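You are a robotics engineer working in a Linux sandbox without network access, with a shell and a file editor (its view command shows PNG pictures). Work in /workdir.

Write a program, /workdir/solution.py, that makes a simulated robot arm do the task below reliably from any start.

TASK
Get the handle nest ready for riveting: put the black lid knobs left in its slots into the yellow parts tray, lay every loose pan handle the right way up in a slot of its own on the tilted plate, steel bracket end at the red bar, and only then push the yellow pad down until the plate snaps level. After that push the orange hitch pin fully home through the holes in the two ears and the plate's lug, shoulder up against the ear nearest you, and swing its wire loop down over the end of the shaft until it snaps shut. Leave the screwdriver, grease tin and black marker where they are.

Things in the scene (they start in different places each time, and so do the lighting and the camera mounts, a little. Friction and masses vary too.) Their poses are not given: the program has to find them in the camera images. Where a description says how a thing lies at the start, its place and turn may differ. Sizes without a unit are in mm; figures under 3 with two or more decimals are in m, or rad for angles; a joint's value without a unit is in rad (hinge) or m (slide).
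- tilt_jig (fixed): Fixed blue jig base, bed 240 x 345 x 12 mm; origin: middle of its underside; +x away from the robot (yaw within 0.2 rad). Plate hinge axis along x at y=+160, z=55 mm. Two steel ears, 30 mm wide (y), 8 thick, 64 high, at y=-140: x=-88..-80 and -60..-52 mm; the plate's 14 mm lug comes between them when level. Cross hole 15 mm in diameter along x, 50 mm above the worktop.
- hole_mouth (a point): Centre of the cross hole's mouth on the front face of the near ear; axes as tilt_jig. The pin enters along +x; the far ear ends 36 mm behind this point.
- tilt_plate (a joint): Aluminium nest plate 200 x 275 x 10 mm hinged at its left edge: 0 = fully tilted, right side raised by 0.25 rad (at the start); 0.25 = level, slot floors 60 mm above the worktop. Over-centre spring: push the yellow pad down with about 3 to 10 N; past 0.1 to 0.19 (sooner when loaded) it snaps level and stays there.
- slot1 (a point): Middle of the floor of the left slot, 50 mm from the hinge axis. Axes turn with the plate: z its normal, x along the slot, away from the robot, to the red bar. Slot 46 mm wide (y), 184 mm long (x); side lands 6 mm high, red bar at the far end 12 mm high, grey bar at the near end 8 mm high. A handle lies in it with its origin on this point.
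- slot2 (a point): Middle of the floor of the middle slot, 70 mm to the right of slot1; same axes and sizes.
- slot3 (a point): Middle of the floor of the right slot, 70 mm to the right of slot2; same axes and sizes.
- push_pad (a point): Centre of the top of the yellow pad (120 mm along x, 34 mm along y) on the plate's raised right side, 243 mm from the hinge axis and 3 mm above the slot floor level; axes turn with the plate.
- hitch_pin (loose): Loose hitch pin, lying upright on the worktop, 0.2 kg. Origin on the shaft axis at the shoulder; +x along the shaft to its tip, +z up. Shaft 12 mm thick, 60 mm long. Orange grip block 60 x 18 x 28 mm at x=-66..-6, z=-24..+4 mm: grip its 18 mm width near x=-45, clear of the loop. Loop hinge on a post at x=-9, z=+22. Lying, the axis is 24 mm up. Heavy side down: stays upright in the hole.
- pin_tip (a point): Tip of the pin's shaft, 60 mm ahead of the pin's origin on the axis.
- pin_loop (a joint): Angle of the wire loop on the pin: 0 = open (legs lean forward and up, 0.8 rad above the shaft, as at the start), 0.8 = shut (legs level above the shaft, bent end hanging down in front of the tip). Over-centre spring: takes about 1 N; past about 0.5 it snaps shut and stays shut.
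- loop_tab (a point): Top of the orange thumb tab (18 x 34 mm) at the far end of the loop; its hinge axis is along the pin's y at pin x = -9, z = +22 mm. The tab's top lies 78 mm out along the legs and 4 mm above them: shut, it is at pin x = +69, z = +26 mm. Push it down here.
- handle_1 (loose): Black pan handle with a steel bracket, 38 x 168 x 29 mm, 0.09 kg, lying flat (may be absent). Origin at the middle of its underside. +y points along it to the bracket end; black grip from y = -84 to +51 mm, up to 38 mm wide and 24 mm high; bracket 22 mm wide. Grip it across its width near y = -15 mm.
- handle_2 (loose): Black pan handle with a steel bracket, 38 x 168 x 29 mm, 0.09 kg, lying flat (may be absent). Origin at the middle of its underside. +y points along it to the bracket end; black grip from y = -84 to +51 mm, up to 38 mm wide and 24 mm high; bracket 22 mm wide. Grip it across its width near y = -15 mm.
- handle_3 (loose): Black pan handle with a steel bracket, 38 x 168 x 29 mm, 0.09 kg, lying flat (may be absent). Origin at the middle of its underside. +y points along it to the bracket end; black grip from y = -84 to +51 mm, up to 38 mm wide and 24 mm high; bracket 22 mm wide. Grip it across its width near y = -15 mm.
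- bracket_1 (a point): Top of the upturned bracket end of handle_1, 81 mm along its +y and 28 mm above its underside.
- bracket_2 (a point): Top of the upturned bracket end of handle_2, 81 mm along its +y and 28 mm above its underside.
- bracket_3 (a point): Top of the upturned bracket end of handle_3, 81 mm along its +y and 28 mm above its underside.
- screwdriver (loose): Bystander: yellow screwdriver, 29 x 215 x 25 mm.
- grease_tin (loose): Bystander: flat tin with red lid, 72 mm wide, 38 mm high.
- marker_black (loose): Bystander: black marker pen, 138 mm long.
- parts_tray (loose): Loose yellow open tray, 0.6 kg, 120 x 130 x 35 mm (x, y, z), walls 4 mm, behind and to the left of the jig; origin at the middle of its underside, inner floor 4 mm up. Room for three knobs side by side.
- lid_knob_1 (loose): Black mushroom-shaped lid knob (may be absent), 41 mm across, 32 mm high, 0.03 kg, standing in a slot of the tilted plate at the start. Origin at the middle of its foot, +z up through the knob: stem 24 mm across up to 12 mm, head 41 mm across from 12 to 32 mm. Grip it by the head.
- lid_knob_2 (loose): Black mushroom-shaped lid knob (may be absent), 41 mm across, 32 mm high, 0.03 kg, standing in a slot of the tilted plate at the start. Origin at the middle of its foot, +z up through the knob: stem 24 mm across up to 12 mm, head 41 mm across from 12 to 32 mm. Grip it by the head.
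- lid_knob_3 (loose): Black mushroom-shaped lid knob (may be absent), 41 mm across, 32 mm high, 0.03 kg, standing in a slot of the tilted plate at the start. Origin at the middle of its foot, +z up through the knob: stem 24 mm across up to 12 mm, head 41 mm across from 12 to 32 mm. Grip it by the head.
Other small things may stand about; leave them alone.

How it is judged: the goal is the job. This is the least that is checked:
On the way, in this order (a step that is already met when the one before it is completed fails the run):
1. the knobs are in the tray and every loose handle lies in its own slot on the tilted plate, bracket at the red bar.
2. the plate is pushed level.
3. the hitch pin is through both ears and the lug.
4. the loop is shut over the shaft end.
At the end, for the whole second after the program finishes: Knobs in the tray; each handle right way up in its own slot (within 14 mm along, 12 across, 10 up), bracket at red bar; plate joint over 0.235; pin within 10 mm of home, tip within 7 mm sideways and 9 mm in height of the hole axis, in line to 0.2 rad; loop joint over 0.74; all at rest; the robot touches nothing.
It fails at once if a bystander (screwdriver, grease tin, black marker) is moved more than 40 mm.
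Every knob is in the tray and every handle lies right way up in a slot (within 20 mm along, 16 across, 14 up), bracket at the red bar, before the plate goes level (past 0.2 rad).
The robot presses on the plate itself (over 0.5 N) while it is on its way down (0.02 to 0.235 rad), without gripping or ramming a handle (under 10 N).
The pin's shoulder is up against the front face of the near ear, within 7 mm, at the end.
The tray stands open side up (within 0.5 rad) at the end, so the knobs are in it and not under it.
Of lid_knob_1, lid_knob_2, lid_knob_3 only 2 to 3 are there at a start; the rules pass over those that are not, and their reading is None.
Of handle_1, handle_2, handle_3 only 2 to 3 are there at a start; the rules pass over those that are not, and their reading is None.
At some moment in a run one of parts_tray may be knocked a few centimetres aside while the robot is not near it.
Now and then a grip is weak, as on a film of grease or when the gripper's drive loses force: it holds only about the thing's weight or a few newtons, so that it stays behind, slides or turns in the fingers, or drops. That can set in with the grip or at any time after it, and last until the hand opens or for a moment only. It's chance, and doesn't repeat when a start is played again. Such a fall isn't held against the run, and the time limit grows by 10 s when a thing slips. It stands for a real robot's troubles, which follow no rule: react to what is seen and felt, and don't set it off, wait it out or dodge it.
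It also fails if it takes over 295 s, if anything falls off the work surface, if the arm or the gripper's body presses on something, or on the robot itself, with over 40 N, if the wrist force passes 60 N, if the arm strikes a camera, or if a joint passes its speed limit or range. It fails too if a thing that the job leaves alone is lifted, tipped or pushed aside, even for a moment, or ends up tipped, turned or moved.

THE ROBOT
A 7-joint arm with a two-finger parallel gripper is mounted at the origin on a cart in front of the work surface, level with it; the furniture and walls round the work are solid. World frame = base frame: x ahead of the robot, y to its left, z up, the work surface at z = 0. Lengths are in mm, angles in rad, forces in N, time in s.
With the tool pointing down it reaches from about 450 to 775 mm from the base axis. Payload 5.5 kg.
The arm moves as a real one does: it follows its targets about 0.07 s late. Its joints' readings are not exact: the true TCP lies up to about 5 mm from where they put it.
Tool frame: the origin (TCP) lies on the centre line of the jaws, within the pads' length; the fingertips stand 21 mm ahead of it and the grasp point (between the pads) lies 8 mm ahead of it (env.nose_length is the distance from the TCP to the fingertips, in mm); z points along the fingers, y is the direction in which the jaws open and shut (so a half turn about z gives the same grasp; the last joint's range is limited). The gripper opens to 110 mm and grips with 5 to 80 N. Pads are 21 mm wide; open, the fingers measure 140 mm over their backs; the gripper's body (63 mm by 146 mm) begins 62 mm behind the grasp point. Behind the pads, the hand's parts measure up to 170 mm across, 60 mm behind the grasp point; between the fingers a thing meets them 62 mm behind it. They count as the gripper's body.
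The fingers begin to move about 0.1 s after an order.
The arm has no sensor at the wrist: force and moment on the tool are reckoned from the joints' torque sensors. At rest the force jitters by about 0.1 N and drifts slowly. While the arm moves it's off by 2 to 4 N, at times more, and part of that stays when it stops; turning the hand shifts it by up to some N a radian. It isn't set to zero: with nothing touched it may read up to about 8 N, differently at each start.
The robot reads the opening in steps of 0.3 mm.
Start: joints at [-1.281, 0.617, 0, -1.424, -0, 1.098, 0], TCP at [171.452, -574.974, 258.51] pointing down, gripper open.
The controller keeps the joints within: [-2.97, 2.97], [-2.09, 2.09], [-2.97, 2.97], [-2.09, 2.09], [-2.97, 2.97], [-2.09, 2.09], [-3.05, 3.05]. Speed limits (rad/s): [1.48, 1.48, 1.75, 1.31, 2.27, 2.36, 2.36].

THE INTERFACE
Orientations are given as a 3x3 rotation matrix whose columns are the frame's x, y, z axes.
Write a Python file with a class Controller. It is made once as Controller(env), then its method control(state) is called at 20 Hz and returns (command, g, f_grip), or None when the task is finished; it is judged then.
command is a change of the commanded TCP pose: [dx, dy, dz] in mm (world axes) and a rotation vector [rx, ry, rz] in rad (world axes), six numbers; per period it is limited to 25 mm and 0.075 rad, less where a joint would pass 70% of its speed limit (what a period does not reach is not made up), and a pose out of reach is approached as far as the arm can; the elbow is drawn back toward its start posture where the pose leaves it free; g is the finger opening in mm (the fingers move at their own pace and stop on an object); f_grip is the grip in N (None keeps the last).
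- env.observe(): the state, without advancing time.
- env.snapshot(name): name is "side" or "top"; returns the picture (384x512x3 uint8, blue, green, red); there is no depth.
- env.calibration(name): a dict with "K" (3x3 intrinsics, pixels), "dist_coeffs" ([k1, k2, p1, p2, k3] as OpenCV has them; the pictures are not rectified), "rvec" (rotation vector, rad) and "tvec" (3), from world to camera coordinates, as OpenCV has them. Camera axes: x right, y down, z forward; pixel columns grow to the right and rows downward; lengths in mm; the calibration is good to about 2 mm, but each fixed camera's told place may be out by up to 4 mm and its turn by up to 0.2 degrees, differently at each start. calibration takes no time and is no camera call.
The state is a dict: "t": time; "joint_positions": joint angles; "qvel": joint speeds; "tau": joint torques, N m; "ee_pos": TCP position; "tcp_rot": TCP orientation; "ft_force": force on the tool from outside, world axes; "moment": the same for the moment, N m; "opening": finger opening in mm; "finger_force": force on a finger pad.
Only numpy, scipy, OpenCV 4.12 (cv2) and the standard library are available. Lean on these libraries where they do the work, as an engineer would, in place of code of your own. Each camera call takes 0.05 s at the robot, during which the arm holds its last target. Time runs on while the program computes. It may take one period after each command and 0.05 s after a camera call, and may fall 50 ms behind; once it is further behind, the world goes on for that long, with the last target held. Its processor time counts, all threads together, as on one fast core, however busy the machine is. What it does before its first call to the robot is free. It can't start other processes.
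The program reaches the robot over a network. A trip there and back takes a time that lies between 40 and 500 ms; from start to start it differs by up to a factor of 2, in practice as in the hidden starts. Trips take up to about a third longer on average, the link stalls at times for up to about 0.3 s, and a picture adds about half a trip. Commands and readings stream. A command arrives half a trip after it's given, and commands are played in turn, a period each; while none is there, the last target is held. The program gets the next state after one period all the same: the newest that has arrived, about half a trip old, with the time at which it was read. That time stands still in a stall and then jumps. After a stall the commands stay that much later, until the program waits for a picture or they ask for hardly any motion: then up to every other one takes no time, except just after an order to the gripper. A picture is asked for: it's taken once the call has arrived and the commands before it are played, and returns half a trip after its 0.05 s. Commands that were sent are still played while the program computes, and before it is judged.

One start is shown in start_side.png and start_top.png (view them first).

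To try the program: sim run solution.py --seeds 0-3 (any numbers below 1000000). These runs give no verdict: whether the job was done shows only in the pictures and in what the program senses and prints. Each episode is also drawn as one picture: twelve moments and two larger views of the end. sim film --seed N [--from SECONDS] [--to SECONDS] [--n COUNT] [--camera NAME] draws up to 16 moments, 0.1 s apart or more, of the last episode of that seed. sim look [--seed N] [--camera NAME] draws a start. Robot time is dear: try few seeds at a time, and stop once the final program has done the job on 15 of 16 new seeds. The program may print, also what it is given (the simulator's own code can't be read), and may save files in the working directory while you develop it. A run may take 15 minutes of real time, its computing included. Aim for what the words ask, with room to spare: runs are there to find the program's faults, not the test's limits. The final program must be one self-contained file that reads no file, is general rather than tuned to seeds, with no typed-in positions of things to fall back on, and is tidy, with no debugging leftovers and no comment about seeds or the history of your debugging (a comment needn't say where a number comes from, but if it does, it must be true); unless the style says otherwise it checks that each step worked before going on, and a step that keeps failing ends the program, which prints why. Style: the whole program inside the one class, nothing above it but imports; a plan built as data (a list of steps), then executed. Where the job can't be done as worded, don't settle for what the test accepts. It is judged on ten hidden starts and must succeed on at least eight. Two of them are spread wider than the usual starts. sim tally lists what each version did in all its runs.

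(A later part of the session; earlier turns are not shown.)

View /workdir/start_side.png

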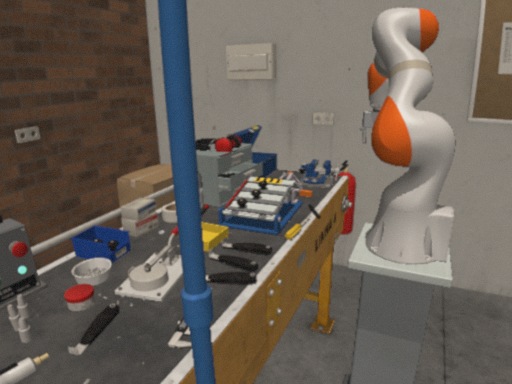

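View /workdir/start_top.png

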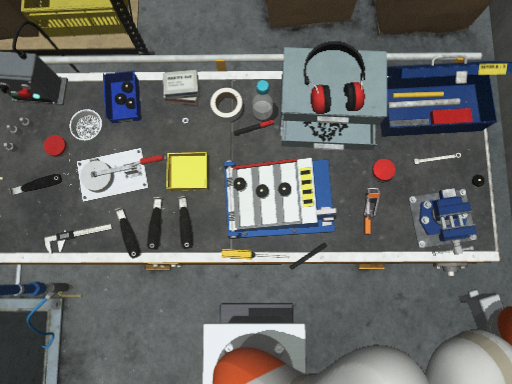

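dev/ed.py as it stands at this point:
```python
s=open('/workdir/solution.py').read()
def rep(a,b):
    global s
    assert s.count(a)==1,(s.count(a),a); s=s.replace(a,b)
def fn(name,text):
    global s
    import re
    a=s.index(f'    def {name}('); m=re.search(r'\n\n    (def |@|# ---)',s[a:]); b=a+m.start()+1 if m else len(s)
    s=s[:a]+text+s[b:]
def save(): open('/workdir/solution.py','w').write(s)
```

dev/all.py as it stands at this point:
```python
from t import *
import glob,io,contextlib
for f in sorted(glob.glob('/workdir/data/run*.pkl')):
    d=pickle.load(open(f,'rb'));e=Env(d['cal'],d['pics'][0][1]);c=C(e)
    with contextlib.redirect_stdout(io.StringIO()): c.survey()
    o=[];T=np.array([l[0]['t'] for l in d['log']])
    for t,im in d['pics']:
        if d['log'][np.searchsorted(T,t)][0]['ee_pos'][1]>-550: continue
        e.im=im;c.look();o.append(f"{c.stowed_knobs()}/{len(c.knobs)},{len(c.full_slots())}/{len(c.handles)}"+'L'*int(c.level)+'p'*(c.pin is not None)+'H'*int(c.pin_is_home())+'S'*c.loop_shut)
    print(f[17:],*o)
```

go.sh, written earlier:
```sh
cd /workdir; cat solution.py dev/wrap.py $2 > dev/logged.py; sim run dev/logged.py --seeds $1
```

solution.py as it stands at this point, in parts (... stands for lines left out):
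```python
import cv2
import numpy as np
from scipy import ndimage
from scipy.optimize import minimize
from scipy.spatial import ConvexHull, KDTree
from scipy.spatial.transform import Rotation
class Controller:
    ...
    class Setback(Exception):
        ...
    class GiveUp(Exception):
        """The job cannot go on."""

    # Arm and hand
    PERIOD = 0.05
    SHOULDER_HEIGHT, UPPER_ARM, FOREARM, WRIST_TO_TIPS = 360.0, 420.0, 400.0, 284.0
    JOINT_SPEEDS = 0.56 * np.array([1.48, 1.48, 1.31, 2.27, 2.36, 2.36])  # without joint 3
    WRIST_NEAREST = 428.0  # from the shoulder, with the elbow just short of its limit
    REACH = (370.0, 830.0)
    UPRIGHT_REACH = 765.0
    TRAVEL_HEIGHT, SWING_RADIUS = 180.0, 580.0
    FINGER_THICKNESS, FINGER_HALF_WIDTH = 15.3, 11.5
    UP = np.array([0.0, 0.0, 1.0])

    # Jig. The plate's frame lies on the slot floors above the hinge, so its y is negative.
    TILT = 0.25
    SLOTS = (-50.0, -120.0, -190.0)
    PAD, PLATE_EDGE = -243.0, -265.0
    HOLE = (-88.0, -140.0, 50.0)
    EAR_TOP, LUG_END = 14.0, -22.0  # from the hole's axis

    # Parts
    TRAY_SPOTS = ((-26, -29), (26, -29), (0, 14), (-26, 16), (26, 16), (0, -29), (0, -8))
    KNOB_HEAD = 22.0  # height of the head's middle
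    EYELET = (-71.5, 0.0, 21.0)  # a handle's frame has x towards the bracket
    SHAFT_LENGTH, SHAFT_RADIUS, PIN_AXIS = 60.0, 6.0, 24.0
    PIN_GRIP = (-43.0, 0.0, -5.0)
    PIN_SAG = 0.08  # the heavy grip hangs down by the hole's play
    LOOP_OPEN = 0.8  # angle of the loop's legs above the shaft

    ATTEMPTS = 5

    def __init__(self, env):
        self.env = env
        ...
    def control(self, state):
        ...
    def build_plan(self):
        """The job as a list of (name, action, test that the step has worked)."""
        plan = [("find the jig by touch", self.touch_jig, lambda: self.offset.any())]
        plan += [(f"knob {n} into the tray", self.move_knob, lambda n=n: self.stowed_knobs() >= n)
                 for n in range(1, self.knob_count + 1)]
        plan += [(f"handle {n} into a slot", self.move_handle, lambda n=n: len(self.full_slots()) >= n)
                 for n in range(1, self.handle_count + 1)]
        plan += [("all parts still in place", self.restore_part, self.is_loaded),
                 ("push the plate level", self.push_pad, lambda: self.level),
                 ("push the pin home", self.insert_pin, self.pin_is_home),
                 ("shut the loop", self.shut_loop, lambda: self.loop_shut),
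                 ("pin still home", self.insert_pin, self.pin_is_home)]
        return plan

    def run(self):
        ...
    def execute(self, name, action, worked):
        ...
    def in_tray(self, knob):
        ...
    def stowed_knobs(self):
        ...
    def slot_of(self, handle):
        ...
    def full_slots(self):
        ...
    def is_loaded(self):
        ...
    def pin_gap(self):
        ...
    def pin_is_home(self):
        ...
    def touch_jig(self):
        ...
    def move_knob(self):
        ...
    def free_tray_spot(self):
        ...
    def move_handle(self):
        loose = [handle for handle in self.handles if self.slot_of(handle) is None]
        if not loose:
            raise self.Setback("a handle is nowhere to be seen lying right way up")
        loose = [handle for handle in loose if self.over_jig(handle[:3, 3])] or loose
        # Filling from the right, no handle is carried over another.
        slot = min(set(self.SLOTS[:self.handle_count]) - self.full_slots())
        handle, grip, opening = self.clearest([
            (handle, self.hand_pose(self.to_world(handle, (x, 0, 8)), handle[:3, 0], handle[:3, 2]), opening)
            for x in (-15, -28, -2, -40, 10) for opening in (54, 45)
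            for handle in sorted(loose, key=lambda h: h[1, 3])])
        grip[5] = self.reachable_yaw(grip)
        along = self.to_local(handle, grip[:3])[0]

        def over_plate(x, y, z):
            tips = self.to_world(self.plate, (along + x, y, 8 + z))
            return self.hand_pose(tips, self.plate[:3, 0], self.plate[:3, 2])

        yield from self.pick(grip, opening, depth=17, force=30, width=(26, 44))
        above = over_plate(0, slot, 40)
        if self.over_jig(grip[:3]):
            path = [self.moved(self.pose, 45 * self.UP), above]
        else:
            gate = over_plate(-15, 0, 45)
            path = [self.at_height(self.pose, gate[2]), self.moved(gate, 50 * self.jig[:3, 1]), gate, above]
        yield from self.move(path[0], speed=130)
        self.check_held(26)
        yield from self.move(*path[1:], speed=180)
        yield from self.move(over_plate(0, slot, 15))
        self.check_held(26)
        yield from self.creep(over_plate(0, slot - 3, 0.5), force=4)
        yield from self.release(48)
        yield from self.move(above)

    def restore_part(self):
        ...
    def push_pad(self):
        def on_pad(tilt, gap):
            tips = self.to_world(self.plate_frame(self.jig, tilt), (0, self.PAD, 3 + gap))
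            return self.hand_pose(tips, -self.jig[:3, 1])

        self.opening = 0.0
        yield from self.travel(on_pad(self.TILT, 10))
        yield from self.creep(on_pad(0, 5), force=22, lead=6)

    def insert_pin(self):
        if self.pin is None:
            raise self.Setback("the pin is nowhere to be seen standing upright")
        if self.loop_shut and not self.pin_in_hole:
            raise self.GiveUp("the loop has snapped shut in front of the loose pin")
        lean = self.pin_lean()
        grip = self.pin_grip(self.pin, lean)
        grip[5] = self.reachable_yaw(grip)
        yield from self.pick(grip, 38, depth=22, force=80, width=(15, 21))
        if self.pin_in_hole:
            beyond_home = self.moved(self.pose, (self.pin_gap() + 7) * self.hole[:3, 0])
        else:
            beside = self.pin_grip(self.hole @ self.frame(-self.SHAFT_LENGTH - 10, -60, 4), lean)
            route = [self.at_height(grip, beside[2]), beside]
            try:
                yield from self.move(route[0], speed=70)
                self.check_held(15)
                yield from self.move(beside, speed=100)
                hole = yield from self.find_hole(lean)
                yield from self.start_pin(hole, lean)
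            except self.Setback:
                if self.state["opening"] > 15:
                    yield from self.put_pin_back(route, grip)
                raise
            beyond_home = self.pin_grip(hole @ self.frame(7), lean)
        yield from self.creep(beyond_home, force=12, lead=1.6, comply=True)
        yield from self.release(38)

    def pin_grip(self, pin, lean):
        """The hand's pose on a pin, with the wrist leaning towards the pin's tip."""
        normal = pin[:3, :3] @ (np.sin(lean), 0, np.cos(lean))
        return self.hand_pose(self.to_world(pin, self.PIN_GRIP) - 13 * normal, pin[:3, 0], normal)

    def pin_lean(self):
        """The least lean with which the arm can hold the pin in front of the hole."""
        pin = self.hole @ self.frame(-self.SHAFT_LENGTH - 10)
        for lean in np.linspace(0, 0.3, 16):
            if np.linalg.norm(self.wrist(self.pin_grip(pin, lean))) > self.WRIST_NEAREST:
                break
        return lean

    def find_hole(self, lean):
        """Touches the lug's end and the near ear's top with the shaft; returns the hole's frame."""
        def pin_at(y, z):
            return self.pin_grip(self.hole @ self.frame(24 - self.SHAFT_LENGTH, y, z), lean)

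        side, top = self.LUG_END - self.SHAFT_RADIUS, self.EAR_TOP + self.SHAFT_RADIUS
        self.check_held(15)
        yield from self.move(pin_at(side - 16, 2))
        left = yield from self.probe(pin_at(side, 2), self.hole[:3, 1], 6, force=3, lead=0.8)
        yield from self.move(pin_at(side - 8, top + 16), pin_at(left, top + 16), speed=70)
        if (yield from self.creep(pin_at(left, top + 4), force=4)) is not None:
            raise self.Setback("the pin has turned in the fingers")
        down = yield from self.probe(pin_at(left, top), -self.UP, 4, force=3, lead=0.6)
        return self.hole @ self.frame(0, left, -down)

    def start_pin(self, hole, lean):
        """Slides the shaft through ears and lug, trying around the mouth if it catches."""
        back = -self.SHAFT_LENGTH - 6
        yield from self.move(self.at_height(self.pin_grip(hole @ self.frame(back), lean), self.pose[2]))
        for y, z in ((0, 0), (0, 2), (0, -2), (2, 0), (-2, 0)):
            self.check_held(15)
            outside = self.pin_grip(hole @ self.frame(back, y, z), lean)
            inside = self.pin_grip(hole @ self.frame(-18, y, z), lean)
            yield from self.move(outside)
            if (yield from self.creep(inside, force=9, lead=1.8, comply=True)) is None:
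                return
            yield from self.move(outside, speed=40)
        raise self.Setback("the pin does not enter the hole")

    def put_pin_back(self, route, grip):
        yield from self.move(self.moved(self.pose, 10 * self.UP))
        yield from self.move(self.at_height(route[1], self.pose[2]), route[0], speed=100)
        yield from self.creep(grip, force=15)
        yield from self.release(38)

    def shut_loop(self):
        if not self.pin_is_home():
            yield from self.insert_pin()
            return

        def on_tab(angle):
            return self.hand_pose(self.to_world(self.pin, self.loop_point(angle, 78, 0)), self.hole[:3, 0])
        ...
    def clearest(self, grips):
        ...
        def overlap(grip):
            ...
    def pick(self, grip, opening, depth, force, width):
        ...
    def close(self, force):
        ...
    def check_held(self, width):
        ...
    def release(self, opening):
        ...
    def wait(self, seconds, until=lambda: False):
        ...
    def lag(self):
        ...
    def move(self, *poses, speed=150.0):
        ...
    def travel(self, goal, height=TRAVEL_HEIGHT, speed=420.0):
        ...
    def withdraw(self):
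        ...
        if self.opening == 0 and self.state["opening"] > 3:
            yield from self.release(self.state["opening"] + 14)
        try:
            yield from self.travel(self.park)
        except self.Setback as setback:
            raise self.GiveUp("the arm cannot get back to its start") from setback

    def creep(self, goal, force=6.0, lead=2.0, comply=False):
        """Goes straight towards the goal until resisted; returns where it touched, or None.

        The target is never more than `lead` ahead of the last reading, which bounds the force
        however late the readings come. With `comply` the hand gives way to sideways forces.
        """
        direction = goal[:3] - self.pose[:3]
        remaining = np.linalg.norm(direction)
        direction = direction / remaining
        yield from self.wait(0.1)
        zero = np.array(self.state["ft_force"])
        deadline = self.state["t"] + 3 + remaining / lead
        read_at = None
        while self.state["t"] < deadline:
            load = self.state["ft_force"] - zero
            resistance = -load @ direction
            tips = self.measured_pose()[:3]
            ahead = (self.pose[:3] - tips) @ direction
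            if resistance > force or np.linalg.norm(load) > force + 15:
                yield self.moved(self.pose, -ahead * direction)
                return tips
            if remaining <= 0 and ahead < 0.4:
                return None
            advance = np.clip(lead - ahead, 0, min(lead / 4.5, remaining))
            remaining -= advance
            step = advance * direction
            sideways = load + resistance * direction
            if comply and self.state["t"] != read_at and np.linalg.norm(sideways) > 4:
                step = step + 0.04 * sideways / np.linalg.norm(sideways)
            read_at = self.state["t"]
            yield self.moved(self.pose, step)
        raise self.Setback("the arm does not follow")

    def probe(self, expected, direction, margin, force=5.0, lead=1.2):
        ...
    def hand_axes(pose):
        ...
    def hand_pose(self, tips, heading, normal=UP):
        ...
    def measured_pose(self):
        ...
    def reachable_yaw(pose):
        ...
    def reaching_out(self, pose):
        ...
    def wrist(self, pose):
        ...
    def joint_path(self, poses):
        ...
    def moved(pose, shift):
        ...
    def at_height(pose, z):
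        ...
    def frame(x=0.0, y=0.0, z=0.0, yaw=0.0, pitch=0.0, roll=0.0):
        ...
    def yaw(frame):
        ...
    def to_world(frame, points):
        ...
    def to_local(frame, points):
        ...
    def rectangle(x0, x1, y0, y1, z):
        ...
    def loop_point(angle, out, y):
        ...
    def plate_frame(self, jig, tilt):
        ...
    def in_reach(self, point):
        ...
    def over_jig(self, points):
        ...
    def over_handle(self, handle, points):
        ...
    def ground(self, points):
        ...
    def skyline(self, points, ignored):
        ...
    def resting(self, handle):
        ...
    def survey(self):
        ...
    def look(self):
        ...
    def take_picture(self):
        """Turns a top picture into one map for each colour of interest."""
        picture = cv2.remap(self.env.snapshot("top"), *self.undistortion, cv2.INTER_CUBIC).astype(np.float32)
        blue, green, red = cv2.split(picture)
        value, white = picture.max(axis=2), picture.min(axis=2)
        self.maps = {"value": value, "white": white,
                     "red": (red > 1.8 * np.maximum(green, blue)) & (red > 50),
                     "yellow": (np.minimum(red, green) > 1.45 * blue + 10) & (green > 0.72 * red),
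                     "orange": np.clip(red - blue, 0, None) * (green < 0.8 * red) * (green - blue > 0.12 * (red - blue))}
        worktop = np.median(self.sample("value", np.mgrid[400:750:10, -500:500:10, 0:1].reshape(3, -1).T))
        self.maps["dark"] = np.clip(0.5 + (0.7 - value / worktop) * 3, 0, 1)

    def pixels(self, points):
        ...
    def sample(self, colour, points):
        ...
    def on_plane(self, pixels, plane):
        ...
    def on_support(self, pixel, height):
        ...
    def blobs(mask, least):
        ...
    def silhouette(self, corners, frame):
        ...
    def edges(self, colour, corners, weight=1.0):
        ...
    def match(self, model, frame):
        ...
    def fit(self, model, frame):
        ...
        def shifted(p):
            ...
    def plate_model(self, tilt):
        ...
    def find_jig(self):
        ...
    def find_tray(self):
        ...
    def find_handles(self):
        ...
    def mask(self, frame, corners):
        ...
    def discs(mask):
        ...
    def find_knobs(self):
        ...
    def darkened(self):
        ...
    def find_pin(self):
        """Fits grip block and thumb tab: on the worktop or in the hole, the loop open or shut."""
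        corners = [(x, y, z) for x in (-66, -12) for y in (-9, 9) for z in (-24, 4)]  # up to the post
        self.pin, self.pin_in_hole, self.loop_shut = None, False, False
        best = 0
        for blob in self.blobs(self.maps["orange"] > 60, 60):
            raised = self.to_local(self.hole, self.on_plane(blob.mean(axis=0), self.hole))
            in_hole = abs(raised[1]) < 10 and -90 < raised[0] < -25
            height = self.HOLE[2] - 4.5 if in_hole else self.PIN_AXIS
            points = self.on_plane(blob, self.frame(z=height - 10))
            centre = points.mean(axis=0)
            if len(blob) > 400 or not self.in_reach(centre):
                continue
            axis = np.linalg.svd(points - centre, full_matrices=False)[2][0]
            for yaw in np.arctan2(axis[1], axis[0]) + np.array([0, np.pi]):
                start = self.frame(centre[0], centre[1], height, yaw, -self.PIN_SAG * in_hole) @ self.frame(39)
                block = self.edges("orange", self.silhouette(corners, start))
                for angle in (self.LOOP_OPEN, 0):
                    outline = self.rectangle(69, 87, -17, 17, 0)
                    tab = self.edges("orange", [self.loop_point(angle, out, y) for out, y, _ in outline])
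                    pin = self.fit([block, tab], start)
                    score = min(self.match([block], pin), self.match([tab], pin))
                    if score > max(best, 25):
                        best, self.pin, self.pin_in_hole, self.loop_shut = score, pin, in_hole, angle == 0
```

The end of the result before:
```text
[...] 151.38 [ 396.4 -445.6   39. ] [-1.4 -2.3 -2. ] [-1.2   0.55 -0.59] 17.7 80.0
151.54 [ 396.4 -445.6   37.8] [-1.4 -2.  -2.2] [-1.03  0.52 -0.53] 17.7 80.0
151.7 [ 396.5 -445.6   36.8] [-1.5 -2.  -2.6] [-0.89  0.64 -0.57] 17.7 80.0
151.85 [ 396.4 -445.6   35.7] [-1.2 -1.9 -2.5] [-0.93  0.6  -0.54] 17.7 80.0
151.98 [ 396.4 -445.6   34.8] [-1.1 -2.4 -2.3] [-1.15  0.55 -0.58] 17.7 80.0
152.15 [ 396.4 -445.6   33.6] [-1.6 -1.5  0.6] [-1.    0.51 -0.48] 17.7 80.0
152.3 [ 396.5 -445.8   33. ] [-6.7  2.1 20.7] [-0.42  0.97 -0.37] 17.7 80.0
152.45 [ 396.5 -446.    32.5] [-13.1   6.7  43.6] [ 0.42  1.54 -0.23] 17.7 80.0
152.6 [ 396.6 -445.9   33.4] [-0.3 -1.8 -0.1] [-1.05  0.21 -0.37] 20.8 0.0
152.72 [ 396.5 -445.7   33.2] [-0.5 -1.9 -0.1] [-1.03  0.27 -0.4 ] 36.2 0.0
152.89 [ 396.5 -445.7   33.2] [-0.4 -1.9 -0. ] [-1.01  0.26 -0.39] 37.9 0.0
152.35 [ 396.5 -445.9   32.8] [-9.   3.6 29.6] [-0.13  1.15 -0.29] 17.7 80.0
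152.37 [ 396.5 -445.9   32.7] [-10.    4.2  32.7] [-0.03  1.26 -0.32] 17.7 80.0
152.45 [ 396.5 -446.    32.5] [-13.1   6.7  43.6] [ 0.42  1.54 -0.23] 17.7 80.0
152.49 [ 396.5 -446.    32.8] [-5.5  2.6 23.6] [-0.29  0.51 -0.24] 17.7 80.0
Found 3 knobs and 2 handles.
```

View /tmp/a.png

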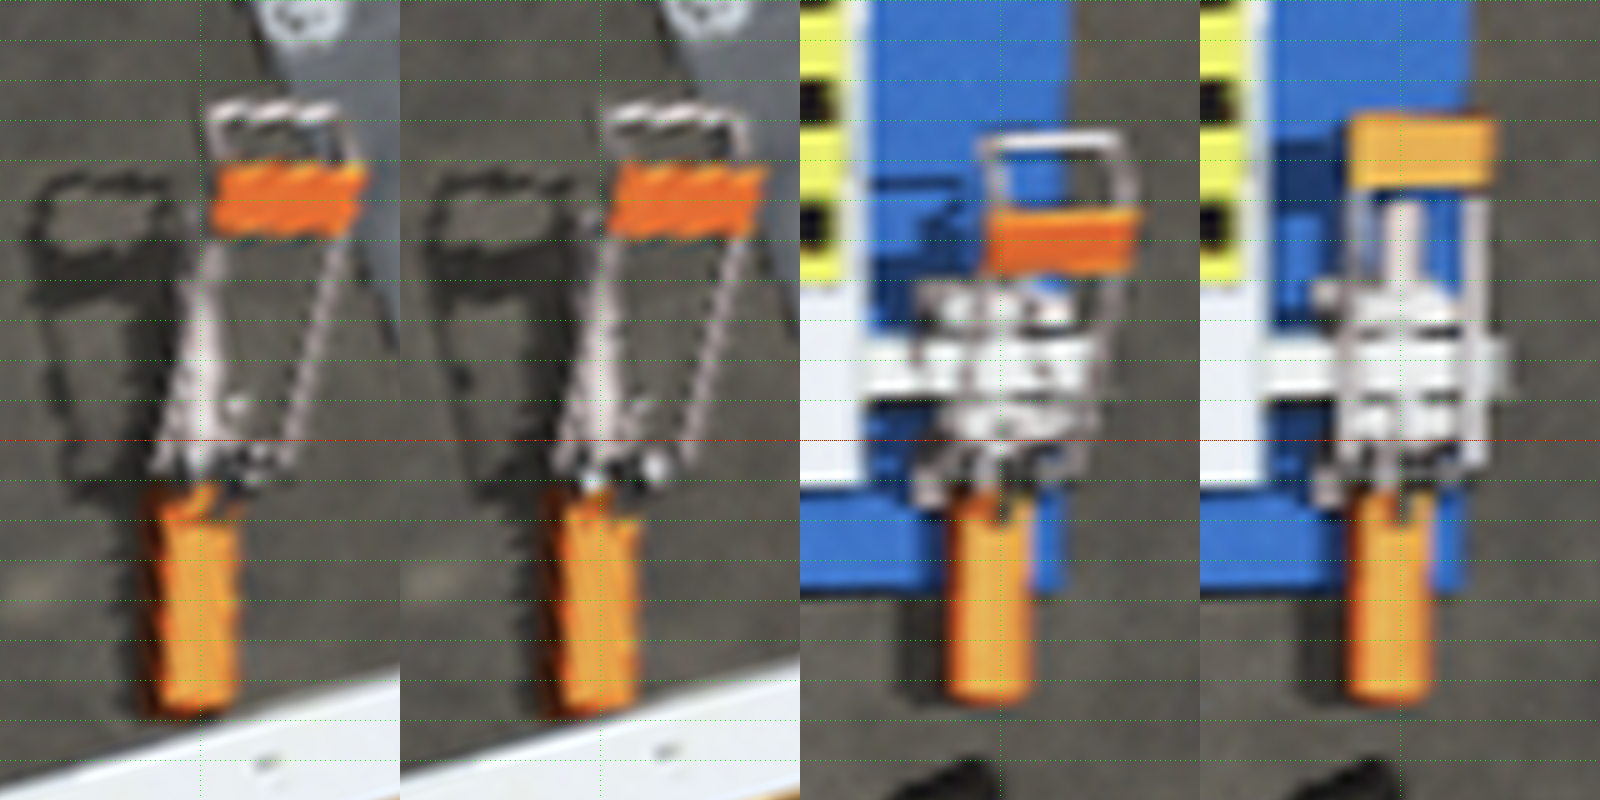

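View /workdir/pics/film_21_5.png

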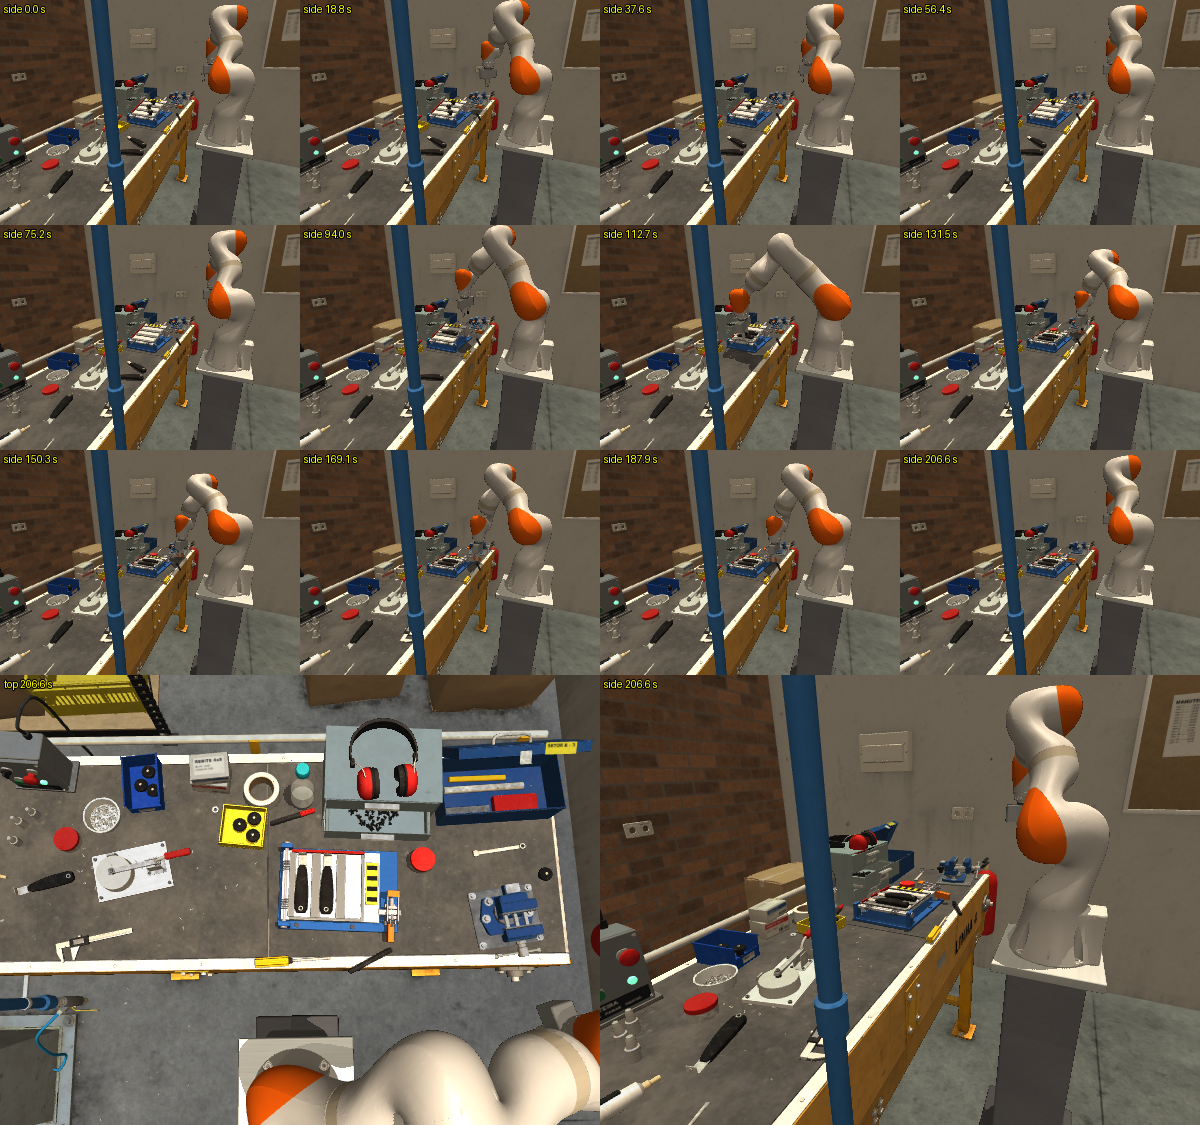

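```bash
cd /workdir/dev; python3 - <<'E'
from ed import *
fn('insert_pin','''    def insert_pin(self):
        if self.pin is None:
            raise self.GiveUp("the pin is nowhere to be seen standing upright")
        if self.loop_shut and not self.pin_in_hole:
            raise self.GiveUp("the loop has snapped shut in front of the loose pin")
        lean = self.pin_lean()
        grip = self.pin_grip(self.pin, lean)
        grip[5] = self.reachable_yaw(grip)
        yield from self.pick(grip, 38, depth=22, force=80, width=(15, 21))
        if self.pin_in_hole:
            beyond_home = self.moved(self.pose, (self.pin_gap() + 8) * self.hole[:3, 0])
        else:
            # The route runs low, keeps over the worktop and rounds the lug's end.
            route = [self.pin_grip(self.hole @ self.frame(x, y, 3), lean)
                     for x, y in ((-35, -70), (-68, -36), (-68, 0))]
            if self.to_local(self.hole, self.pin[:3, 3])[1] > -70:
                route = route[1:]
            route.insert(0, self.at_height(grip, route[0][2]))
            yield from self.move(route[0], speed=70)
            self.check_held(15)
            yield from self.move(*route[1:], speed=100)
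            try:
                yield from self.start_pin(lean)
            except self.Setback:
                if self.state["opening"] > 15:
                    yield from self.put_pin_back(route, grip)
                raise
            beyond_home = self.moved(self.pose, (self.PIN_STARTED + 8) * self.hole[:3, 0])
        yield from self.creep(beyond_home, force=12, lead=1.6, comply=True)
        yield from self.release(38)
''')
rep('''        return self.hand_pose(self.to_world(pin, self.PIN_GRIP) - 13 * normal, pin[:3, 0], normal)''','''        grasp = self.to_world(pin, (-37 - 25 * lean, 0, -5))  # further back keeps the hand off the loop
        return self.hand_pose(grasp - 13 * normal, pin[:3, 0], normal)''')
rep('    PIN_GRIP = (-43.0, 0.0, -5.0)\n','    PIN_STARTED = 18.0  # gap at the shoulder once the tip is through the far ear\n')
fn('pin_lean','''    def pin_lean(self):
        """The least lean with which the arm reaches the pin, where it is and in front of the hole."""
        pins = self.pin, self.hole @ self.frame(-self.SHAFT_LENGTH - 10)
        for lean in np.linspace(0, 0.3, 16):
            if all(np.linalg.norm(self.wrist(self.pin_grip(pin, lean))) > self.WRIST_NEAREST for pin in pins):
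                break
        return lean
''')
fn('find_hole','''    def find_hole(self, lean):
        """Touches the near ear's top and the lug's end with the shaft; returns the hole's frame."""
        def pin_at(y, z, overlap=24):
            return self.pin_grip(self.hole @ self.frame(overlap - self.SHAFT_LENGTH, y, z), lean)

        side, top = self.LUG_END - self.SHAFT_RADIUS, self.EAR_TOP + self.SHAFT_RADIUS
        outside = pin_at(0, top + 5, -6)
        yield from self.move(outside)
        if (yield from self.creep(pin_at(0, top + 5))) is not None:
            yield from self.move(outside)
            raise self.Setback("the pin has turned in the fingers")
        down = yield from self.probe(pin_at(0, top), -self.UP, 5, force=3, lead=0.6)
        yield from self.move(pin_at(0, top + 8), pin_at(side - 10, top + 8), pin_at(side - 10, 2), speed=60)
        left = yield from self.probe(pin_at(side, 2), self.hole[:3, 1], 6, force=3, lead=0.8)
        yield from self.move(pin_at(side - 10, 2, -8), pin_at(0, 2, -8), speed=60)
        return self.hole @ self.frame(0, left, -down)
''')
fn('start_pin','''    def start_pin(self, lean):
        """Slides the shaft through ears and lug; if it catches, feels for the hole and tries again."""
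        hole = self.hole
        for attempt, z in enumerate((0, 0, 1.5, -1.5)):
            self.check_held(15)
            if attempt == 1:
                hole = yield from self.find_hole(lean)
            outside = self.pin_grip(hole @ self.frame(-self.SHAFT_LENGTH - 6, 0, z), lean)
            inside = self.pin_grip(hole @ self.frame(-self.PIN_STARTED, 0, z), lean)
            yield from self.move(outside)
            if (yield from self.creep(inside, force=7, comply=True)) is None:
                return
            yield from self.move(outside, speed=40)
        raise self.Setback("the pin does not enter the hole")
''')
fn('put_pin_back','''    def put_pin_back(self, route, grip):
        """Stands the pin where it was picked up, for a fresh grip."""
        ahead = self.hole[:3, 0]
        yield from self.move(self.moved(self.pose, (route[-1] - self.pose)[:3] @ ahead * ahead), speed=60)
        yield from self.move(*[self.moved(pose, 12 * self.UP) for pose in route[::-1]], speed=100)
        yield from self.creep(grip, lead=1.5)
        yield from self.release(38)
''')
rep('force=6.0, lead=2.0','force=6.0, lead=1.8')
rep('slot - 3, 0.5','slot - 1, 0.5')
rep('(green < 0.8 * red)','(green < 0.9 * red)')
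rep('''            if len(blob) > 400 or not self.in_reach(centre):
                continue
            axis = np.linalg.svd(points - centre, full_matrices=False)[2][0]
''','''            axis = np.linalg.svd(points - centre, full_matrices=False)[2][0]
            if not (self.in_reach(centre) and 42 < np.ptp(points @ axis) < 78) or self.over_jig(centre):
                continue
''')
rep('''        read_at = None
        while self.state["t"] < deadline:
''','''        read_at, holding = None, self.opening == 0 and self.state["opening"] > 10
        while self.state["t"] < deadline:
            if holding:
                self.check_held(10)
''')
rep('REACH = (370.0','REACH = (340.0')
save()
E
python3 all.py; python3 t.py | grep -c '24\.  \]'
cat > inj.py <<'E'

Logged=Controller
class Controller(Logged):
    def pick(s,grip,opening,depth,force,width):
        yield from super().pick(grip,opening,depth,force,width)
        if not hasattr(s,'done'): s.done=set(); s.rng=np.random.default_rng(s.id)
        if force not in s.done:
            s.done.add(force); s.drop=s.state['t']+s.rng.uniform(*{20:(1.0,2.6),30:(.8,3.6),80:(.8,4)}[force]); s.w=s.state['opening']+3; print('  INJECT at %.1f'%s.drop)
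    def control(s,st):
        r=super().control(st)
        if r is not None and 0<st['t']-getattr(s,'drop',1e9)<.4: return r[0],s.w,r[2]
        return r
E
bash go.sh 6-9 dev/inj.py | grep -v 'probe'
```

```text
20366.pkl 0/2,0/3 0/2,0/3 1/2,0/3 2/2,0/3 2/2,1/3 2/2,2/3 2/2,3/3 2/2,3/3Lp
22277.pkl 0/3,0/2 0/3,0/2 1/3,0/2 2/3,0/2 3/3,0/2 3/3,1/2 3/3,2/2 3/3,2/2Lp
29976.pkl 0/3,0/2 0/3,0/2 1/3,0/2 2/3,0/2 3/3,0/2 3/3,1/2 3/3,2/2 3/3,2/2Lp 3/3,2/2Lp 3/3,2/2LpH 3/3,2/2LpHS
38323.pkl 0/2,0/2 0/2,0/2 1/2,0/2 2/2,0/2 2/2,1/2 2/2,2/2 2/2,2/2Lp 2/2,2/2LpH 2/2,2/2LpH 2/2,2/2LpH 2/2,2/2LpH 2/2,2/2LpH
44151.pkl 0/3,0/2 0/3,0/2 1/3,0/2 2/3,0/2 3/3,0/2 3/3,1/2 3/3,2/2 3/3,2/2Lp
7569.pkl 0/2,0/2 0/2,0/2 1/2,0/2 2/2,0/2 2/2,1/2 2/2,2/2 2/2,2/2Lp 2/2,2/2LpH 2/2,2/2LpH 2/2,2/2LpH 2/2,2/2LpH 2/2,2/2LpH
12
seed 6: ran (102.79 s, 0.95 s of it while the program computed)
  peaks (forces smoothed over 0.04 s; joint_speed as a share of its limit): {'wrist_N': 16.87, 'joint_speed': 0.56}
  printed:
    id 16445
    Found 3 knobs and 3 handles.
      2.8+5.7 creep [ 573. -194.  107.] [ -0.35 -15.4    0.03] F [-1.13 -6.95 -0.84]
      11.2+3.3 creep [469. -40.  79.] [-17.31   0.4   -0.04] F [-5.94  0.08  6.53]
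      16.7+2.8 creep [459. -12.  84.] [ 0.04 -0.03  7.27] F [-3.37 -0.23 14.97]
    22.6 tray [651. 252.] K [[-129.0, -355.0], [-134.0, -287.0], [-54.0, -218.0]] H [[-108.6, 104.6, 0.09], [-111.0, 217.3, 0.16], [-134.1, 309.0, 0.32]] False False
      31.7 grip 37.1 20.0
      INJECT at 33.5
    38.3 tray [652. 252.] K [[-129.0, -355.0], [-134.0, -287.0], [-24.0, -149.0]] H [[-108.6, 104.6, 0.09], [-111.0, 217.3, 0.16], [-134.1, 308.9, 0.32]] False False
    38 s, knob 1 into the tray: it slipped out of the fingers.
      47.9 grip 27.8 16.1
    58.4 tray [651. 252.] K [[-129.0, -355.0], [-135.0, -287.0], [-26.0, -18.0]] H [[-108.6, 104.6, 0.09], [-111.0, 217.3, 0.16], [-134.1, 308.9, 0.32]] False False
      66.7 grip 38.2 20.0
    78.0 tray [652. 252.] K [[-130.0, -355.0], [26.0, -35.0], [-27.0, -18.0]] H [[-108.6, 104.6, 0.09], [-134.1, 308.9, 0.32], [-111.0, 217.3, 0.16]] False False
      86.1 grip 38.2 20.0
    98.3 tray [651. 252.] K [[27.0, -32.0], [-26.0, -18.0]] H [[-108.8, 104.6, 0.09], [-111.1, 217.3, 0.16], [-134.1, 308.9, 0.32]] False False
    98 s, knob 3 into the tray: the picture does not show it done.
    99.1 tray [651. 252.] K [[27.0, -32.0], [-26.0, -18.0]] H [[-111.1, 217.3, 0.16], [-134.2, 309.0, 0.32], [-108.7, 104.6, 0.09]] False False
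    99 s, knob 3 into the tray: a knob is nowhere to be seen.
    99.6 tray [651. 252.] K [[27.0, -32.0], [-26.0, -18.0]] H [[-108.7, 104.6, 0.09], [-111.0, 217.3, 0.16], [-134.1, 308.9, 0.32]] False False
    100 s, knob 3 into the tray: a knob is nowhere to be seen.
    100.2 tray [651. 252.] K [[27.0, -32.0], [-26.0, -18.0]] H [[-108.6, 104.6, 0.09], [-134.1, 309.0, 0.32], [-111.0, 217.3, 0.16]] False False
    100 s, knob 3 into the tray: a knob is nowhere to be seen.
    100.7 tray [652. 252.] K [[27.0, -31.0], [-26.0, -18.0]] H [[-111.1, 217.3, 0.16], [-108.7, 104.6, 0.09], [-134.1, 309.0, 0.32]] False False
    101 s, knob 3 into the tray: a knob is nowhere to be seen.
    Stopped: 'knob 3 into the tray' failed 5 times.
seed 7: ran (205.29 s, 1.72 s of it while the program computed)
  peaks (forces smoothed over 0.04 s; joint_speed as a share of its limit): {'wrist_N': 17.24, 'joint_speed': 0.56}
  printed:
    id 17006
    Found 3 knobs and 2 handles.
      2.7+3.7 creep [ 562. -232.  107.] [ -1.02 -17.7    0.04] F [-0.38 -7.11 -0.18]
      9.0+3.4 creep [463. -74.  79.] [-18.17   1.04  -0.04] F [-10.64  -0.32  10.81]
      14.4+2.6 creep [453. -48.  84.] [ 0.03 -0.04  7.4 ] F [-1.49 -0.4   7.59]
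    19.9 tray [633. 243.] K [[-55.0, -380.0], [-131.0, -299.0], [-57.0, -242.0]] H [[-115.4, 349.8, 0.16], [-85.0, 171.0, 0.09]] False False
      30.8 grip 37.1 20.0
      INJECT at 31.9
    37.5 tray [633. 243.] K [[-55.0, -380.0], [-131.0, -299.0], [-2.0, -163.0]] H [[-115.5, 349.8, 0.16], [-85.0, 171.2, 0.09]] False False
    38 s, knob 1 into the tray: it slipped out of the fingers.
      47.0 grip 34.0 19.5
    57.7 tray [633. 243.] K [[-55.0, -380.0], [-131.0, -299.0], [-34.0, -28.0]] H [[-115.4, 349.8, 0.16], [-85.0, 170.9, 0.08]] False False
      66.4 grip 38.2 20.0
    77.8 tray [633. 243.] K [[-56.0, -380.0], [24.0, -40.0], [-33.0, -28.0]] H [[-115.4, 349.8, 0.16], [-84.9, 170.8, 0.08]] False False
      86.1 grip 38.2 20.0
    98.2 tray [633. 243.] K [[-2.0, 3.0], [24.0, -40.0], [-34.0, -28.0]] H [[-115.4, 349.8, 0.16], [-85.0, 170.8, 0.08]] False False
      106.8 grip 35.1 30.0
      INJECT at 109.4
    113.7 tray [633. 243.] K [[-2.0, 2.0], [24.0, -40.0], [-34.0, -28.0]] H [[-115.4, 349.7, 0.16], [-8.1, -40.4, 0.03]] False False
      124.8 grip 35.4 30.0
      130.2+3.2 creep [545. -85.  98.] [0.   0.33 0.9 ] F [-2.66  3.84 11.66]
    137.0 tray [633. 243.] K [[-2.0, 3.0], [24.0, -40.0], [-34.0, -28.0]] H [[-8.2, -40.4, 0.03], [4.2, -111.1, 0.02]] False False
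      139.8+5.7 creep [ 553. -215.   68.] None F [-2.69 -2.88  6.17]
    147.7 tray [633. 243.] K [[-2.0, 3.0], [24.0, -40.0], [-34.0, -28.0]] H [[3.4, -110.9, 0.04], [-9.0, -41.2, 0.04]] True (array([ -1.54, -87.03, -26.  ]), False)
      156.5 grip 17.7 80.0
      INJECT at 158.0
    161.3 tray [633. 243.] K [[-2.0, 3.0], [24.0, -40.0], [-33.0, -28.0]] H [[3.4, -111.0, 0.04], [-9.0, -41.3, 0.04]] True (array([-40.22, -71.05, -26.  ]), False)
    161 s, push the pin home: it slipped out of the fingers.
      170.0 grip 17.7 80.0
      182.9+5.3 creep [ 433. -265.   32.] [-4.76  0.38 -0.22] F [-14.23   1.77   6.22]
    190.9 tray [633. 243.] K [[-2.0, 3.0], [24.0, -40.0], [-34.0, -28.0]] H [[3.4, -110.9, 0.05], [-9.1, -41.0, 0.05]] True (array([-0.16,  4.19, -1.36]), False)
    203.2 tray [633. 243.] K [[-2.0, 2.0], [24.0, -40.0], [-34.0, -28.0]] H [[3.4, -110.9, 0.04], [-9.0, -41.3, 0.04]] True (array([-0.45,  1.34, -1.35]), True)
    Done.
seed 8: stopped at 94.21 s: the force at the wrist passed 60 N (94.21 s, 0.68 s of it while the program computed)
  peaks (forces smoothed over 0.04 s; joint_speed as a share of its limit): {'wrist_N': 61.53, 'joint_speed': 0.56}
  printed:
    id 32203
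    Found 3 knobs and 2 handles.
      2.7+5.5 creep [ 573. -194.  107.] [  1.14 -15.21   0.02] F [ 0.7  -6.96 -0.13]
      11.0+3.4 creep [454. -50.  79.] [-15.8   -1.18  -0.04] F [-9.87 -0.74  8.6 ]
      16.3+2.6 creep [443. -23.  84.] [ 0.05 -0.03  7.2 ] F [-2.65  0.12 14.39]
    21.9 tray [640. 232.] K [[-121.0, -272.0], [-106.0, -338.0], [-136.0, -205.0]] H [[-81.2, 175.0, -0.33], [-54.0, 296.7, -0.04]] False False
      30.9 grip 37.1 20.0
      INJECT at 32.6
    37.8 tray [665. 269.] K [[-144.0, -309.0], [-129.0, -376.0], [-173.0, -130.0]] H [[-81.1, 175.1, -0.33], [-54.0, 296.8, -0.04]] False False
    38 s, knob 1 into the tray: it slipped out of the fingers.
      47.7 grip 30.1 18.4
    58.4 tray [665. 269.] K [[-129.0, -376.0], [-144.0, -309.0], [-23.0, -35.0]] H [[-81.2, 175.1, -0.33], [-54.1, 296.7, -0.05]] False False
      67.0 grip 38.2 20.0
    78.2 tray [665. 269.] K [[-129.0, -376.0], [-23.0, -35.0], [26.0, -29.0]] H [[-81.2, 175.1, -0.33], [-54.0, 296.7, -0.04]] False False
      85.9 grip 38.2 20.0
      93.5+0.4 creep [665. 283.  39.] [ 0.27  0.07 16.4 ] F [ 0.01 -1.12 10.28]
seed 9: ran (219.81 s, 2.14 s of it while the program computed)
  peaks (forces smoothed over 0.04 s; joint_speed as a share of its limit): {'wrist_N': 16.72, 'joint_speed': 0.56}
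  printed:
    id 29474
    Found 2 knobs and 2 handles.
      2.6+3.0 creep [ 562. -186.  107.] [  1.23 -17.27   0.02] F [ 1.68 -8.22 -0.6 ]
      8.1+2.1 creep [444. -42.  79.] [-21.29  -1.52  -0.04] F [-7.5  -0.93  7.63]
      12.1+2.6 creep [427. -18.  84.] [ 0.02 -0.02  7.28] F [-1.67 -2.19 10.73]
    17.6 tray [618. 209.] K [[-121.0, -295.0], [-157.0, -227.0]] H [[-47.3, 355.9, 0.01], [-54.9, 280.5, -0.07]] False False
      26.0 grip 38.2 20.0
      INJECT at 27.4
    32.8 tray [618. 209.] K [[-120.0, -296.0], [-159.0, 18.0]] H [[-47.3, 356.0, 0.01], [-54.9, 280.5, -0.07]] False False
    33 s, knob 1 into the tray: it slipped out of the fingers.
      44.5 grip 35.1 19.2
    54.6 tray [584. 174.] K [[-83.0, -263.0], [15.0, -2.0]] H [[-47.3, 355.9, 0.01], [-54.9, 280.5, -0.07]] False False
      63.0 grip 38.2 20.0
    73.3 tray [584. 174.] K [[-26.0, -41.0], [15.0, -2.0]] H [[-47.4, 355.9, 0.01], [-54.9, 280.5, -0.07]] False False
      82.0 grip 35.1 29.9
      INJECT at 83.9
    89.2 tray [584. 174.] K [[-26.0, -41.0], [14.0, -2.0]] H [[-47.3, 355.9, 0.01], [-42.9, 187.6, 0.02]] False False
    89 s, handle 1 into a slot: it slipped out of the fingers.
      97.7 grip 35.1 29.9
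    108.5 tray [584. 174.] K [[-26.0, -41.0], [15.0, -2.0]] H [[-47.4, 355.9, 0.01], [2.4, -111.0, 0.02]] False False
      118.2 grip 35.1 30.0
    129.8 tray [584. 174.] K [[-26.0, -41.0], [15.0, -2.0]] H [[3.8, -40.7, 0.03], [2.4, -111.0, 0.02]] False False
      132.5+4.0 creep [ 551. -171.   68.] None F [-1.6   0.09  8.11]
    138.9 tray [584. 174.] K [[-26.0, -41.0], [14.0, -2.0]] H [[2.0, -110.9, 0.03], [3.2, -41.2, 0.03]] True (array([  25.75, -154.3 ,  -26.  ]), False)
      146.9 grip 17.7 80.0
      INJECT at 150.1
      150.7+4.1 creep [ 412. -238.   32.] [-31.02  -2.1   -0.11] F [-8.9   0.25  0.01]
      171.5+4.9 creep [ 468. -378.    6.] [ 0.03  0.   23.05] F [ 2.35  1.   11.98]
    179.0 tray [584. 174.] K [[-26.0, -41.0], [15.0, -2.0]] H [[2.0, -111.0, 0.03], [3.2, -41.2, 0.03]] True (array([  22.02, -153.12,  -26.  ]), False)
    179 s, push the pin home: no contact where the jig should be.
      187.5 grip 17.7 80.0
      200.3+5.1 creep [ 438. -236.   32.] [-4.12 -0.15 -0.24] F [-15.79  -1.89   6.59]
    208.2 tray [584. 174.] K [[-26.0, -41.0], [14.0, -2.0]] H [[2.0, -110.8, 0.03], [3.0, -41.2, 0.03]] True (array([ 0.49,  1.28, -1.34]), False)
    217.9 tray [584. 174.] K [[-26.0, -41.0], [15.0, -2.0]] H [[1.9, -111.0, 0.03], [3.1, -41.1, 0.03]] True (array([ 0.7 ,  0.26, -1.28]), True)
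    Done.
seed 6 drawn, picture: /workdir/pics/film_25_6.png
seed 7 drawn, picture: /workdir/pics/film_25_7.png
seed 8 drawn, picture: /workdir/pics/film_25_8.png
seed 9 drawn, picture: /workdir/pics/film_25_9.png
4 run
```

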